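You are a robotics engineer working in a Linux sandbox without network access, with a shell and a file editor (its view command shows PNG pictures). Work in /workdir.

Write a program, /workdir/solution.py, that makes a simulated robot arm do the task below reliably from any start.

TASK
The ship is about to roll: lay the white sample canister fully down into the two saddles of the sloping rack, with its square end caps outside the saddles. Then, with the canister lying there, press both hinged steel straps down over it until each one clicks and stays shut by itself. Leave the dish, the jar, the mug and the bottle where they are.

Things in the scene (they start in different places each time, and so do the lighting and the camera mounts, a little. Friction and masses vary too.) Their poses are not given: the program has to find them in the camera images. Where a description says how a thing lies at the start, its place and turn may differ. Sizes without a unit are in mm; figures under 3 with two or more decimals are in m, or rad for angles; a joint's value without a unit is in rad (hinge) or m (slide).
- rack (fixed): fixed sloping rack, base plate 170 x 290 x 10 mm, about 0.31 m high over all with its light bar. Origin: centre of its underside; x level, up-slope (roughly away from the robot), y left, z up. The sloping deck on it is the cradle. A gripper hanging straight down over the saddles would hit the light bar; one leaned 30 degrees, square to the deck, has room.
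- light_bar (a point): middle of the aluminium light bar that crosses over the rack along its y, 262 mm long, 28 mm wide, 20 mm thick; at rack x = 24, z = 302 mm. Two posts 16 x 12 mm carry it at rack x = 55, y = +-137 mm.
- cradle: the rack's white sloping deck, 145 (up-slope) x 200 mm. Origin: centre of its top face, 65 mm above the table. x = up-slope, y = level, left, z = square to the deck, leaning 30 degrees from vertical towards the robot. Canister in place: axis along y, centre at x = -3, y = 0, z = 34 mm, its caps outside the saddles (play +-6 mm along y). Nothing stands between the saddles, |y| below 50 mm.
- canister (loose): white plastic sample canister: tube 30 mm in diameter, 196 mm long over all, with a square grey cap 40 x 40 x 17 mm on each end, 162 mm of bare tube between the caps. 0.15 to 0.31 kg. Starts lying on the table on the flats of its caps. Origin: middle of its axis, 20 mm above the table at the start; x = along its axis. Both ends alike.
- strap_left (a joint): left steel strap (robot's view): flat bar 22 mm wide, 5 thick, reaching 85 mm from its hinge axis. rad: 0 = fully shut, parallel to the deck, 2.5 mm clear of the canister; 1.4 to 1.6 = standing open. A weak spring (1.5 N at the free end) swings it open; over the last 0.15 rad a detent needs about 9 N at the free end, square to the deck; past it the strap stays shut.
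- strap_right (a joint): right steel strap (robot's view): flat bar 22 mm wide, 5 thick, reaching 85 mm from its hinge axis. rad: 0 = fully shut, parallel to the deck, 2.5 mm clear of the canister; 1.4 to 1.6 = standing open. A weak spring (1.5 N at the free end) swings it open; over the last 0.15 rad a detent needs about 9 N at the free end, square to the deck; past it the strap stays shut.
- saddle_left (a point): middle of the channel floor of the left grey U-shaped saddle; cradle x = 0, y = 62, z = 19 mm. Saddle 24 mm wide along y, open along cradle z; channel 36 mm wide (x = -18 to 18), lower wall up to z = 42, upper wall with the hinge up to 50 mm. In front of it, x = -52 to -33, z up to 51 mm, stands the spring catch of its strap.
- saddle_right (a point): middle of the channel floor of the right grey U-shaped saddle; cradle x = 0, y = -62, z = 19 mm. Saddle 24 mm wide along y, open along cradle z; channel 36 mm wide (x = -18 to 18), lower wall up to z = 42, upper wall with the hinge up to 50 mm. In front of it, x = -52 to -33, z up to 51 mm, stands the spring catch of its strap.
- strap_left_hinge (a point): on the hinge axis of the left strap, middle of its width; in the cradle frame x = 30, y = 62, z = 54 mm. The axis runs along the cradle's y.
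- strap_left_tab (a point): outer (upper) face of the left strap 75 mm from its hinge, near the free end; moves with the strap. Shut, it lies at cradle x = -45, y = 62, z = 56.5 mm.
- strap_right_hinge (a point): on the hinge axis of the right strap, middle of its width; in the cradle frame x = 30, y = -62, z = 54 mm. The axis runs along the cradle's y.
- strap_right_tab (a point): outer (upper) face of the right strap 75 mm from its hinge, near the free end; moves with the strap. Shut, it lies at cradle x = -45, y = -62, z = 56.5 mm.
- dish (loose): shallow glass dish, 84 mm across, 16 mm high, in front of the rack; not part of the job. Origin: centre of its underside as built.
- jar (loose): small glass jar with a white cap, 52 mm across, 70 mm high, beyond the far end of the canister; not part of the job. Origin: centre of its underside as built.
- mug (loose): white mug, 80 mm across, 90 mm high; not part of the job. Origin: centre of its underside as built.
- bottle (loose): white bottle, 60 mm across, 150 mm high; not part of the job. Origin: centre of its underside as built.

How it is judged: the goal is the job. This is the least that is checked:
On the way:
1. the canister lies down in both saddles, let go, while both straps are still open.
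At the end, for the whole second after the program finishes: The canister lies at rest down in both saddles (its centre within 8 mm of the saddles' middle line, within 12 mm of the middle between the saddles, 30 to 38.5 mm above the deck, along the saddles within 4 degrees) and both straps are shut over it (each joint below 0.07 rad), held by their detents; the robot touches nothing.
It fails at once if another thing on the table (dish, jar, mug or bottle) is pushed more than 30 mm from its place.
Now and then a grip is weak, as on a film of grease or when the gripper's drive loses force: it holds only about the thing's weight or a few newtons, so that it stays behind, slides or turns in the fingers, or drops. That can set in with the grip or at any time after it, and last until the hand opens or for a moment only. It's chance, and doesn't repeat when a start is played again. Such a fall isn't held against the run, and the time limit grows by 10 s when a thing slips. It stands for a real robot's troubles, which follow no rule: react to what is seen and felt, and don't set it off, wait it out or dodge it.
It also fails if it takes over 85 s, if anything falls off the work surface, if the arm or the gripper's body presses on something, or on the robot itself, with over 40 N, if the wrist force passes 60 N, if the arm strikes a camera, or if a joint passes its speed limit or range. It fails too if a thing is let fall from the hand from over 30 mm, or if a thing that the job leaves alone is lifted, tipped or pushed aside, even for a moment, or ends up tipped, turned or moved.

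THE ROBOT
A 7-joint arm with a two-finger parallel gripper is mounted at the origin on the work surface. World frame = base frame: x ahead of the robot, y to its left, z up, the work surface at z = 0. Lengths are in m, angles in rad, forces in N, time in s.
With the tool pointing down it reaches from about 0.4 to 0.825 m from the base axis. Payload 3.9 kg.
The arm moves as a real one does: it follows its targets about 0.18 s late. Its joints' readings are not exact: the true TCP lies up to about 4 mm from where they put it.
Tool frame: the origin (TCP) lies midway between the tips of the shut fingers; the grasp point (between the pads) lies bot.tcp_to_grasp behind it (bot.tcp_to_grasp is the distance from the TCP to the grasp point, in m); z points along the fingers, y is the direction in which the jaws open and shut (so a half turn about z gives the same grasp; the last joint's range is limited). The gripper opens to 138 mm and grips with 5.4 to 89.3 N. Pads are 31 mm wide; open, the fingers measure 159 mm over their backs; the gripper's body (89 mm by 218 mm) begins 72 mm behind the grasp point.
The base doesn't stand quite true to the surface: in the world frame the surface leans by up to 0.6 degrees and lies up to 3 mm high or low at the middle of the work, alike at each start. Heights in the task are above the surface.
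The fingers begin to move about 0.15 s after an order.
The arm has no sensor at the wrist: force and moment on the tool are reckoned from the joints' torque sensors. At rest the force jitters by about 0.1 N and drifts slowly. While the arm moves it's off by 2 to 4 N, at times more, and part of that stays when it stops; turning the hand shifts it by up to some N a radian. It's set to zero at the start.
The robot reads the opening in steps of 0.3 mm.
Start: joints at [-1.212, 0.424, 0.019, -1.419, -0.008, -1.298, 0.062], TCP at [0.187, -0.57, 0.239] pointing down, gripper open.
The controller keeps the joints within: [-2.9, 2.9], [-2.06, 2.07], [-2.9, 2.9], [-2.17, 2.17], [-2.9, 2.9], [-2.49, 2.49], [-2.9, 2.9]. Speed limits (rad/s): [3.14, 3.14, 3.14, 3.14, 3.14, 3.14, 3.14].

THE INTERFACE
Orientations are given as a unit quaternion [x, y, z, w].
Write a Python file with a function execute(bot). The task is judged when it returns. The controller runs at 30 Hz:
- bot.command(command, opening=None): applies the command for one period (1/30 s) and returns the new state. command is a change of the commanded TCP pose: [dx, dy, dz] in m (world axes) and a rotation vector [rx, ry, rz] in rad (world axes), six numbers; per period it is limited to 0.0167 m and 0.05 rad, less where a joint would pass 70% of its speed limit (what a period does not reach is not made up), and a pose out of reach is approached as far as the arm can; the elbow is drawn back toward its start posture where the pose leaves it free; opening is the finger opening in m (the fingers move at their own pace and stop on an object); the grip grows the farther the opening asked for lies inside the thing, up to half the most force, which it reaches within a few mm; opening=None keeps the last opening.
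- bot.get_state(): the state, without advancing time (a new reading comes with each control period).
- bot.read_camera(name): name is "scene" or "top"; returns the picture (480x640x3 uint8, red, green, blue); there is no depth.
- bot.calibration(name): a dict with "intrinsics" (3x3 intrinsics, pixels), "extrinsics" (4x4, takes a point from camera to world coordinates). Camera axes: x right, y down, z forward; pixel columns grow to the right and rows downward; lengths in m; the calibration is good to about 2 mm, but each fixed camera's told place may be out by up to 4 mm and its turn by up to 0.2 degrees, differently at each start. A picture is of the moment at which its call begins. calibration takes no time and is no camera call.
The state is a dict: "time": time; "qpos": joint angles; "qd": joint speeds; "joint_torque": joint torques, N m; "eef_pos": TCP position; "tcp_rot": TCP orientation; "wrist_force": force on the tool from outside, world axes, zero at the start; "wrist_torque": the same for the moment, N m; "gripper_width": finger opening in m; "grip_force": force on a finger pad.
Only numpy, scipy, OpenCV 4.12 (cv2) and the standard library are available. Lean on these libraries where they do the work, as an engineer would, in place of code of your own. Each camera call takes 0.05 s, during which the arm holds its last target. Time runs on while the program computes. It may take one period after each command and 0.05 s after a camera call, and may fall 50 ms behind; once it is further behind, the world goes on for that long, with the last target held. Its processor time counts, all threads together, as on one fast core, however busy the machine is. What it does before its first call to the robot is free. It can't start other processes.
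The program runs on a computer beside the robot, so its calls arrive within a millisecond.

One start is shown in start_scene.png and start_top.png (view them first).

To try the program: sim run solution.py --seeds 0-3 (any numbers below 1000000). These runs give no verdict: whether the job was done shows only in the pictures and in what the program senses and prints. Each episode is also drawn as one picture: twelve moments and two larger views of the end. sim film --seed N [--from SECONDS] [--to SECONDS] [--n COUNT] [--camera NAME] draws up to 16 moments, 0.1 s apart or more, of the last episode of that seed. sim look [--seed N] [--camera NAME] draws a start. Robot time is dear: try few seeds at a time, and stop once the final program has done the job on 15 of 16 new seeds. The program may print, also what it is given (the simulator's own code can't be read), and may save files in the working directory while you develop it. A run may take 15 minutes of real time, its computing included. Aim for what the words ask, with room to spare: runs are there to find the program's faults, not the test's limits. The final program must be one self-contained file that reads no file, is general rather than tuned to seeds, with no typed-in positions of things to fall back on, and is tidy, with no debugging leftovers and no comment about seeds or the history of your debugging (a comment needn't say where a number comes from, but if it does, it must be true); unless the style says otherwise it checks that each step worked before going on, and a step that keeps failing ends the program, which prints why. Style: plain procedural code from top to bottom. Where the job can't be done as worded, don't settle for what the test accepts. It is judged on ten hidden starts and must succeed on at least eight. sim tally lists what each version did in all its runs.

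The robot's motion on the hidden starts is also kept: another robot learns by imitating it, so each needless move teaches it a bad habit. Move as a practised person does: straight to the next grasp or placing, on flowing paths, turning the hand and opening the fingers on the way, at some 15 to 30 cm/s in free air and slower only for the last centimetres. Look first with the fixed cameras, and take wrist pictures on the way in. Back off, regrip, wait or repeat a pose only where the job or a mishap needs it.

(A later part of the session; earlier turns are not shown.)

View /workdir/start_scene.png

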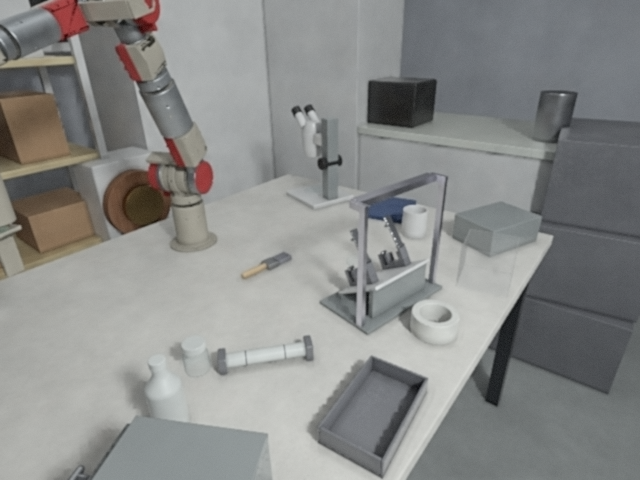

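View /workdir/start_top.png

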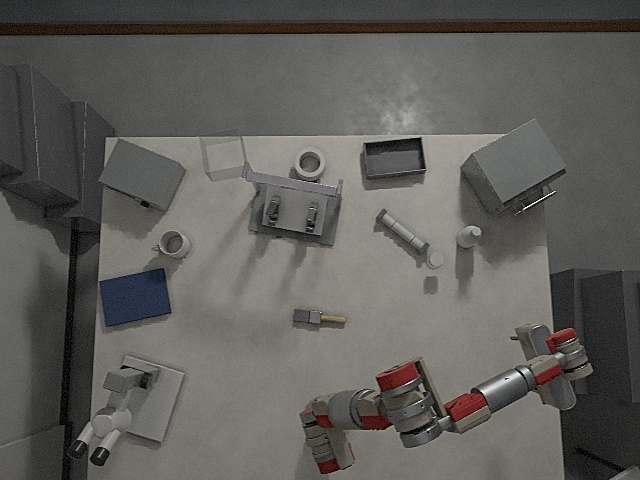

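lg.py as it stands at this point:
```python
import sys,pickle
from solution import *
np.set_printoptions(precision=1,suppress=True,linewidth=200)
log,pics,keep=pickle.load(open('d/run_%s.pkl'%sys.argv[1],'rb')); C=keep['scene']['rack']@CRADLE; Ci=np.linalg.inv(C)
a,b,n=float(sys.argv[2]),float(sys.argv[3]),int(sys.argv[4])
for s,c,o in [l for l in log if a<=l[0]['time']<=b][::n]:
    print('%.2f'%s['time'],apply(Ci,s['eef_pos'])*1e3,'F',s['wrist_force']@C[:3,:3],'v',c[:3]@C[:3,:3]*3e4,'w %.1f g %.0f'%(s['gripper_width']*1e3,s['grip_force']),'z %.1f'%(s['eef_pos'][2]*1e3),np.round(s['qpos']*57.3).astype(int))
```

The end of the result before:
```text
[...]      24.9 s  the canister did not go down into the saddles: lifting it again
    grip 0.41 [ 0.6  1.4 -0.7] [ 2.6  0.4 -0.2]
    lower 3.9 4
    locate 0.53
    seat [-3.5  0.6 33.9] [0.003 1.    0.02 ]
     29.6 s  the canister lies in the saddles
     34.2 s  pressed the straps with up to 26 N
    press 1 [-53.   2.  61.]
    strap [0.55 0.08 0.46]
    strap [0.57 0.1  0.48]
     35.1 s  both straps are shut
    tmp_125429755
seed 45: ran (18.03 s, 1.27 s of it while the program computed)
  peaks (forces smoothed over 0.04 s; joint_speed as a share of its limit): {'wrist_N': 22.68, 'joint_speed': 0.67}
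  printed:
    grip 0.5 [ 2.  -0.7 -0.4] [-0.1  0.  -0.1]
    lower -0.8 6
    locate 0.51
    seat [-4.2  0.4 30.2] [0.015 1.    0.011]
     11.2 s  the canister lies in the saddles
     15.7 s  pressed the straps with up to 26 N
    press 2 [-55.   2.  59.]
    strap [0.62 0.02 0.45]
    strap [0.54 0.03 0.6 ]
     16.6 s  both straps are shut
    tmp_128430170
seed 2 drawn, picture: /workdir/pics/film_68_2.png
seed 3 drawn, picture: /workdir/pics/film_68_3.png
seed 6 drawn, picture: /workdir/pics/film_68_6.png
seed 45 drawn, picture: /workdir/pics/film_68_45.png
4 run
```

```bash
cd /workdir; python3 lg.py 3 5.5 8.2 2; echo; python3 lg.py 6 6 12.3 3; sim film --seed 3 --from 5.5 --to 8 --n 12; python3 trk.py 6
```

View /workdir/pics/film_68_3.png

View /workdir/a.png

```text
5.53 [  94.7  200.5 -108.6] F [ 1.  -1.9 -1.3] v [-17.4   0.  -29.8] w 55.9 g 0 z 16.4 [  7  43   2 -83  -2 -53  98]
5.59 [  91.7  201.3 -111.5] F [ 0.9 -1.1 -1.8] v [0. 0. 0.] w 55.9 g 0 z 12.3 [  7  43   2 -83  -2 -53  98]
5.66 [  89.2  202.1 -113.7] F [ 0.7 -1.4 -2.1] v [0. 0. 0.] w 55.9 g 0 z 9.2 [  7  44   2 -83  -2 -53  98]
5.72 [  87.9  202.5 -114.8] F [ 1.7 -1.8 -1.5] v [0. 0. 0.] w 55.9 g 0 z 7.6 [  7  44   2 -83  -2 -53  98]
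5.79 [  87.2  202.9 -115.4] F [ 2.  -1.8 -1.7] v [0. 0. 0.] w 55.9 g 0 z 6.7 [  8  44   2 -83  -2 -53  98]
5.86 [  86.8  203.2 -115.6] F [ 1.8 -2.1 -1.7] v [0. 0. 0.] w 50.1 g 0 z 6.3 [  8  44   2 -83  -2 -53  98]
5.92 [  86.5  203.4 -115.7] F [ 1.5 -1.9 -1.9] v [0. 0. 0.] w 35.1 g 0 z 6.0 [  8  44   2 -83  -2 -53  98]
5.99 [  86.5  203.5 -115.8] F [ 2.  -2.3 -2. ] v [0. 0. 0.] w 29.4 g 45 z 5.9 [  8  44   2 -83  -2 -53  98]
6.11 [  86.4  203.5 -115.8] F [ 2.5 -2.3 -1.5] v [19.6 -0.  33.6] w 29.4 g 45 z 5.9 [  8  44   2 -83  -2 -53  98]
6.17 [  86.4  203.5 -115.8] F [ 2.5 -2.6 -1.6] v [24.6 -0.  42.2] w 29.4 g 45 z 5.9 [  8  44   2 -83  -2 -53  98]
6.24 [  86.3  203.6 -115.7] F [ 3.1 -2.4 -1.9] v [30.8 -0.  52.7] w 29.4 g 45 z 5.9 [  8  44   2 -83  -2 -53  98]
6.31 [  84.9  203.8 -114.8] F [ 3.7 -1.6 -2.1] v [41.7 -0.  71.4] w 29.4 g 45 z 6.0 [  8  44   2 -83  -2 -53  97]
6.38 [  82.5  203.7 -113. ] F [ 0.2 -0.8 -6.8] v [54.2  0.  92.7] w 29.4 g 45 z 6.4 [  8  44   2 -84  -2 -53  98]
6.44 [  81.1  203.4 -108.6] F [-1.7 -1.  -6.2] v [ 71.3   0.2 122.1] w 29.4 g 45 z 9.4 [  8  43   2 -84  -2 -54  98]
6.51 [  83.3  203.  -102. ] F [-2.9 -1.  -5.8] v [ 92.8   0.7 158.8] w 29.4 g 45 z 16.3 [  8  43   2 -83  -2 -55  98]
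6.58 [ 90.1 202.9 -94.3] F [-3.2 -0.4 -5.2] v [116.2   2.3 198.7] w 29.4 g 45 z 26.3 [  8  42   2 -83  -2 -56  98]
6.64 [ 99.7 203.2 -85.4] F [-3.   0.3 -5. ] v [116.1   6.5 198.1] w 29.4 g 45 z 38.9 [  8  42   2 -82  -2 -57  98]
6.71 [109.3 203.2 -74.4] F [-1.9 -0.3 -5.5] v [ 92.6  13.8 157.2] w 29.4 g 45 z 53.2 [  8  41   2 -82  -2 -58  98]
6.78 [116.4 203.  -61.9] F [-2.7 -1.6 -4.3] v [ 68.4  27.4 114.6] w 29.4 g 45 z 67.6 [  8  40   2 -81  -2 -59  98]
6.84 [123.3 202.9 -50.8] F [-4.8 -0.9 -4.6] v [40.1 47.2 64.3] w 29.4 g 45 z 80.7 [  8  39   2 -80  -2 -61  98]
6.91 [129.1 202.8 -41.5] F [-3.3 -1.3 -4.5] v [17.5 80.6 22.4] w 29.4 g 45 z 91.6 [  8  38   2 -80  -2 -62  98]
6.97 [133.3 204.  -34.7] F [-3.6 -3.  -3.9] v [ 14.2 131.   12.1] w 29.4 g 45 z 99.6 [  8  38   2 -79  -2 -63  98]
7.04 [135.9 207.9 -30.6] F [-3.3 -5.3 -3.7] v [ -2.2 126.7 -14.7] w 29.4 g 45 z 104.4 [  8  38   2 -79  -2 -63  98]
7.11 [137.4 215.2 -28.6] F [-3.  -5.5 -3.4] v [ -9.1  77.6 -20.3] w 29.4 g 45 z 106.9 [  8  38   2 -78  -2 -64  99]
7.17 [138.1 224.5 -27.8] F [-2.6 -3.4 -4.6] v [-35.4  46.4 -62.7] w 29.4 g 45 z 108.0 [  9  38   3 -78  -2 -64  99]
7.24 [138.7 233.  -27.2] F [-0.8 -3.5 -5.2] v [ -65.1   26.5 -112.5] w 29.4 g 45 z 108.8 [ 10  38   3 -78  -2 -64 100]
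7.31 [138.1 240.6 -27.1] F [-3.5 -3.3 -4.3] v [ -90.    12.9 -154.6] w 29.4 g 45 z 108.5 [ 10  38   3 -78  -2 -64 100]
7.38 [137.  247.9 -30.1] F [-4.5 -0.6 -0. ] v [-102.7    5.5 -176.1] w 29.4 g 45 z 105.4 [ 11  38   3 -78  -2 -64 101]
7.44 [138.  250.1 -40.7] F [-1.8  0.2 -4.1] v [ -84.3    2.  -144.4] w 29.4 g 45 z 96.7 [ 11  39   3 -78  -2 -62 101]
7.51 [131.4 247.8 -51.2] F [-1.7 -1.8 -4. ] v [ -68.7    0.8 -117.7] w 29.4 g 45 z 84.3 [ 11  39   3 -79  -2 -61 101]
7.58 [123.5 245.3 -59.9] F [ 2.8 -3.8  7.6] v [-56.7   0.4 -97.1] w 29.4 g 45 z 72.9 [ 11  40   3 -79  -2 -60 101]
7.64 [122.1 241.9 -67.3] F [ 5.5 -1.9  9.9] v [-46.3   0.2 -79.2] w 29.4 g 45 z 65.8 [ 10  41   3 -80  -2 -59 101]
7.71 [119.2 238.4 -75.8] F [ 5.5 -3.   8. ] v [-37.6   0.1 -64.4] w 29.4 g 45 z 57.0 [ 10  41   2 -80  -2 -58 101]
7.78 [120.7 236.8 -77.5] F [13.8  0.7 36.3] v [242.1  -1.9 414.5] w 29.4 g 45 z 56.3 [ 11  41   2 -80  -2 -58 102]
7.84 [124.1 234.  -79.6] F [15.6 -4.7 25. ] v [0. 0. 0.] w 29.4 g 45 z 56.2 [ 11  41   2 -80  -3 -57 101]
7.91 [123.5 232.4 -79. ] F [10.7  0.5  9.2] v [0. 0. 0.] w 29.4 g 45 z 56.3 [ 10  41   2 -80  -3 -57 101]
7.97 [119.2 230.7 -76. ] F [ 5.9 -2.3  5.2] v [0. 0. 0.] w 29.4 g 45 z 56.8 [ 10  41   2 -80  -2 -58 101]

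6.01 [  64.6 -297.   -63.9] F [-5.7  0.1 -4.6] v [ 44.6  24.9 263.4] w 29.4 g 45 z 40.9 [ -12   32    6 -100   -4  -48   23]
6.11 [  70.5 -294.9  -43.5] F [-4.8  0.2 -2.5] v [-24.8  20.9 209.8] w 29.4 g 45 z 61.5 [ -12   30    6 -100   -4  -50   22]
6.21 [  78.  -293.3  -20.8] F [-1.9 -0.4 -0.9] v [-84.7  24.1 191.1] w 29.4 g 45 z 84.9 [ -12   27    6 -101   -3  -52   20]
6.31 [  78.4 -290.2    0.7] F [-1.9  0.1 -2.4] v [-107.    27.8  162.6] w 29.4 g 45 z 103.6 [ -13   25    7 -101   -2  -53   16]
6.41 [  70.6 -286.6   19.8] F [-4.5 -1.5 -2.6] v [-117.1   33.5  146.5] w 29.4 g 45 z 116.2 [ -14   22    8 -103   -2  -54   10]
6.51 [  60.7 -284.2   36.7] F [-4.4 -0.2 -2.3] v [-122.    40.8  136.5] w 29.4 g 45 z 125.8 [ -15   20    8 -105   -1  -54    4]
6.61 [  49.2 -282.3   51.9] F [-2.4 -1.1 -2.8] v [-123.9   50.   129.7] w 29.4 g 45 z 133.2 [ -16   18    9 -107    0  -55   -3]
6.71 [  36.8 -281.2   66.2] F [-2.6 -1.9 -3. ] v [-123.8   60.9  124.1] w 29.4 g 45 z 139.2 [ -17   16   10 -109    1  -55  -10]
6.81 [  23.9 -278.7   79.8] F [-2.5 -0.7 -2.2] v [-122.3   73.   117.7] w 29.4 g 45 z 144.5 [ -18   14   10 -111    2  -55  -17]
6.91 [  11.3 -273.9   92.5] F [-3.8 -2.7 -1.7] v [-119.3   86.5  110.1] w 29.4 g 45 z 149.1 [ -18   11   10 -113    2  -55  -23]
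7.01 [  -0.9 -266.4  104.5] F [-4.1 -2.4  0. ] v [-114.6  102.   101. ] w 29.4 g 45 z 153.3 [ -17    9   10 -115    3  -55  -29]
7.11 [ -13.1 -257.4  115.8] F [-4.7 -3.9 -0.2] v [-107.6  120.2   89.6] w 29.4 g 45 z 156.8 [ -16    7   10 -117    3  -55  -34]
7.21 [ -24.9 -246.3  126.1] F [-3.4 -5.5 -0.5] v [-97.5 141.1  75.1] w 29.4 g 45 z 159.8 [ -15    5   10 -119    3  -55  -39]
7.31 [ -36.4 -231.7  135.5] F [-3.2 -2.6  0.2] v [-82.3 167.4  54.7] w 29.4 g 45 z 162.1 [ -12    3   10 -121    3  -55  -44]
7.41 [ -46.  -216.4  142.7] F [-3.3 -5.4 -0.8] v [-62.1 195.2  28.9] w 29.4 g 45 z 163.4 [  -7    2    7 -122    3  -54  -48]
7.51 [ -53.9 -199.4  147.8] F [-4.  -5.6 -0.4] v [-39.4 218.7   1.5] w 29.4 g 45 z 163.8 [   2    1    1 -123    2  -54  -50]
7.61 [ -59.6 -181.1  150.4] F [-4.2 -5.2 -0.8] v [-17.4 235.  -23.8] w 29.4 g 45 z 163.1 [  14    1   -7 -123    2  -52  -51]
7.71 [ -62.3 -160.6  151.6] F [-3.4 -3.4  0.9] v [  1.2 244.1 -44.4] w 29.4 g 45 z 162.7 [  26    1  -15 -124    1  -51  -52]
7.81 [ -64.1 -138.   149.3] F [-4.7 -4.7 -0.5] v [ 17.9 246.7 -60.8] w 29.4 g 45 z 159.8 [  37    2  -22 -124    0  -49  -51]
7.91 [ -64.  -114.3  144.7] F [-4.9 -5.9  0.1] v [ 36.3 243.1 -75.6] w 29.4 g 45 z 155.8 [  47    3  -27 -124    0  -46  -50]
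8.01 [-62.3 -88.9 138.7] F [-3.7 -7.  -0.4] v [ 59.3 232.5 -91.6] w 29.4 g 45 z 151.4 [  55    5  -31 -124   -1  -43  -48]
8.11 [-59.9 -59.8 131.6] F [-3.6 -5.8 -0.1] v [  87.6  208.9 -108.2] w 29.4 g 45 z 146.4 [  62    7  -33 -124   -3  -40  -46]
8.21 [-55.1 -34.7 122.9] F [-3.9 -4.8 -0.6] v [ 92.8 134.7 -96.4] w 29.4 g 45 z 141.3 [  67    9  -35 -124   -4  -37  -44]
8.31 [-47.7 -15.9 113.2] F [-5.  -3.8 -2.3] v [ 84.2  75.9 -77.5] w 29.4 g 45 z 136.5 [  72   12  -37 -124   -5  -33  -42]
8.41 [-39.9  -1.7 104.1] F [-4.7 -3.9 -0.8] v [ 70.2  39.7 -59.5] w 29.4 g 45 z 132.5 [  75   15  -40 -124   -6  -29  -41]
8.51 [-32.3   7.1  96.4] F [-4.8 -3.7 -0.6] v [ 55.   18.7 -43.9] w 29.4 g 45 z 129.8 [  78   17  -42 -124   -6  -26  -41]
8.61 [-25.3  12.2  90.4] F [-4.9 -3.4 -0. ] v [ 44.3   9.6 -34.2] w 29.4 g 45 z 128.1 [  80   19  -44 -124   -6  -24  -41]
8.71 [-19.9  15.1  85.8] F [-4.6 -3.4  0.1] v [ 35.1   4.5 -26.4] w 29.4 g 45 z 126.8 [  81   21  -46 -124   -5  -22  -42]
8.81 [-15.4  16.2  81.8] F [-4.9 -3.2  0.1] v [ 25.3   1.  -18.5] w 29.4 g 45 z 125.6 [  82   23  -47 -124   -3  -20  -43]
8.91 [-13.1  13.9  77.8] F [-5.  -4.   0.1] v [0. 0. 0.] w 29.4 g 45 z 123.3 [  83   24  -48 -124   -2  -19  -44]
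9.01 [-10.8  11.5  74.9] F [-4.2 -2.  -0.3] v [0. 0. 0.] w 29.4 g 45 z 121.9 [  83   25  -49 -124   -2  -18  -45]
9.11 [-9.3  8.7 73.1] F [-4.3 -2.3 -1.7] v [0. 0. 0.] w 29.4 g 45 z 121.2 [  82   25  -49 -124   -1  -17  -45]
9.21 [-8.2  5.9 72.1] F [-3.7 -5.  -2.1] v [0. 0. 0.] w 29.4 g 45 z 120.9 [  82   25  -50 -124   -1  -17  -45]
9.31 [-8.7  7.2 72.1] F [-3.8 -4.7 -2.3] v [0. 0. 0.] w 29.4 g 45 z 120.7 [  82   25  -50 -124   -1  -17  -45]
9.41 [-9.1  8.1 72.3] F [-3.7 -5.9 -3. ] v [0. 0. 0.] w 29.4 g 45 z 120.6 [  83   25  -50 -124   -1  -17  -45]
9.51 [-9.2  8.9 72.4] F [-3.4 -6.6 -2.9] v [-34.1 132.3  22.6] w 29.4 g 45 z 120.6 [  83   25  -50 -124   -1  -17  -45]
9.61 [-10.1  10.6  72.7] F [-2.6 -7.  -2.6] v [0. 0. 0.] w 29.4 g 45 z 120.4 [  83   25  -50 -124   -1  -17  -45]
9.88 [-11.6  14.5  73.3] F [-3.2 -6.5 -2.7] v [ 30.4 -12.1 -24.7] w 29.4 g 45 z 120.2 [  84   25  -50 -124   -1  -17  -45]
9.98 [-11.1  13.1  72.7] F [-3.8 -4.2 -2.4] v [ 40.8 -16.3 -39. ] w 29.4 g 45 z 119.8 [  83   26  -50 -124   -1  -17  -45]
10.08 [-10.9  10.4  70.2] F [-5.2 -1.7 -0.3] v [ 35.  -14.  -45.6] w 29.4 g 45 z 117.9 [  83   26  -49 -124   -1  -17  -46]
10.18 [-6.2  7.8 66.1] F [-4.3 -3.6  0.6] v [ 18.   -7.2 -44.1] w 29.4 g 45 z 116.7 [  81   26  -49 -124   -1  -17  -46]
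10.28 [-0.8  6.1 61.4] F [-4.2 -3.5 -0.3] v [  1.3  -0.5 -27.2] w 29.4 g 45 z 115.4 [  80   26  -48 -123   -1  -17  -47]
10.38 [ 2.4  3.5 57. ] F [-4.  -6.1  0.1] v [  0.   0. -38.] w 29.4 g 45 z 113.2 [  78   27  -47 -123   -1  -16  -47]
10.48 [ 2.9  5.5 53.4] F [-3.8 -4.1  0.5] v [  0.   0. -38.] w 29.4 g 45 z 110.3 [  78   27  -46 -123   -1  -16  -47]
10.58 [ 2.8  6.6 49.8] F [-4.  -4.7  1. ] v [  0.   0. -38.] w 29.4 g 45 z 107.2 [  77   27  -46 -123   -1  -15  -47]
10.68 [ 2.6  7.5 46.2] F [-4.8 -4.6  1.6] v [  0.   0. -38.] w 29.4 g 45 z 103.9 [  76   28  -45 -123   -1  -15  -48]
10.78 [ 2.6  8.2 42.5] F [-5.2 -4.7  1.9] v [  0.   0. -38.] w 29.4 g 45 z 100.7 [  76   28  -45 -123   -1  -14  -48]
10.88 [ 2.6  8.6 38.8] F [-4.9 -4.3  1.4] v [  0.   0. -38.] w 29.4 g 45 z 97.5 [  75   29  -44 -123   -1  -14  -48]
10.98 [ 2.6  8.8 35.1] F [-5.6 -4.9  1.1] v [  0.   0. -38.] w 29.4 g 45 z 94.3 [  74   29  -44 -123    0  -13  -48]
11.08 [ 2.7  9.  31.3] F [-5.  -5.4  0.9] v [ -0.   0. -17.] w 29.4 g 45 z 91.1 [  73   29  -43 -123    0  -13  -49]
11.18 [ 2.7  8.9 27.9] F [-4.4 -5.1  0.3] v [ -0.   0. -17.] w 29.4 g 45 z 88.2 [  73   30  -43 -123    0  -13  -49]
11.28 [ 2.8  9.  25.4] F [-3.6 -5.   0.6] v [ -0.   0. -17.] w 29.4 g 45 z 86.1 [  72   30  -42 -123    0  -12  -49]
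11.38 [ 2.8  9.  23.5] F [-4.  -5.   0.7] v [ -0.   0. -17.] w 29.4 g 45 z 84.4 [  72   30  -42 -123    0  -12  -49]
11.48 [ 2.9  9.  21.7] F [-3.6 -4.9  0.8] v [ -0.   0. -17.] w 29.4 g 45 z 82.9 [  72   30  -42 -123    0  -12  -49]
11.58 [ 2.8  9.1 20.4] F [-2.8 -6.8 11. ] v [ -0.   0. -17.] w 29.4 g 45 z 81.8 [  71   30  -41 -123    0  -12  -49]
11.68 [ 2.8  9.1 20.3] F [-2.2 -9.2 22.6] v [0. 0. 0.] w 29.4 g 45 z 81.6 [  71   30  -41 -123    0  -12  -49]
11.78 [ 2.7  9.4 20.2] F [-2.3 -7.9  5. ] v [0. 0. 0.] w 30.5 g 0 z 81.5 [  71   30  -41 -123    0  -11  -49]
11.88 [ 3.   9.6 20.2] F [-2.2 -7.2  3.3] v [0. 0. 0.] w 44.6 g 0 z 81.7 [  71   30  -41 -123    0  -11  -49]
11.98 [ 2.3 10.8 20.4] F [-2.6 -6.7  2.6] v [0. 0. 0.] w 47.5 g 0 z 81.5 [  72   30  -41 -123    0  -11  -49]
12.24 [ 2.4  9.2 20.5] F [-3.3 -5.2  1. ] v [0. 0. 0.] w 48.1 g 0 z 81.6 [  72   30  -42 -123    0  -12  -49]
picture: /workdir/pics/part_0_3.png
```

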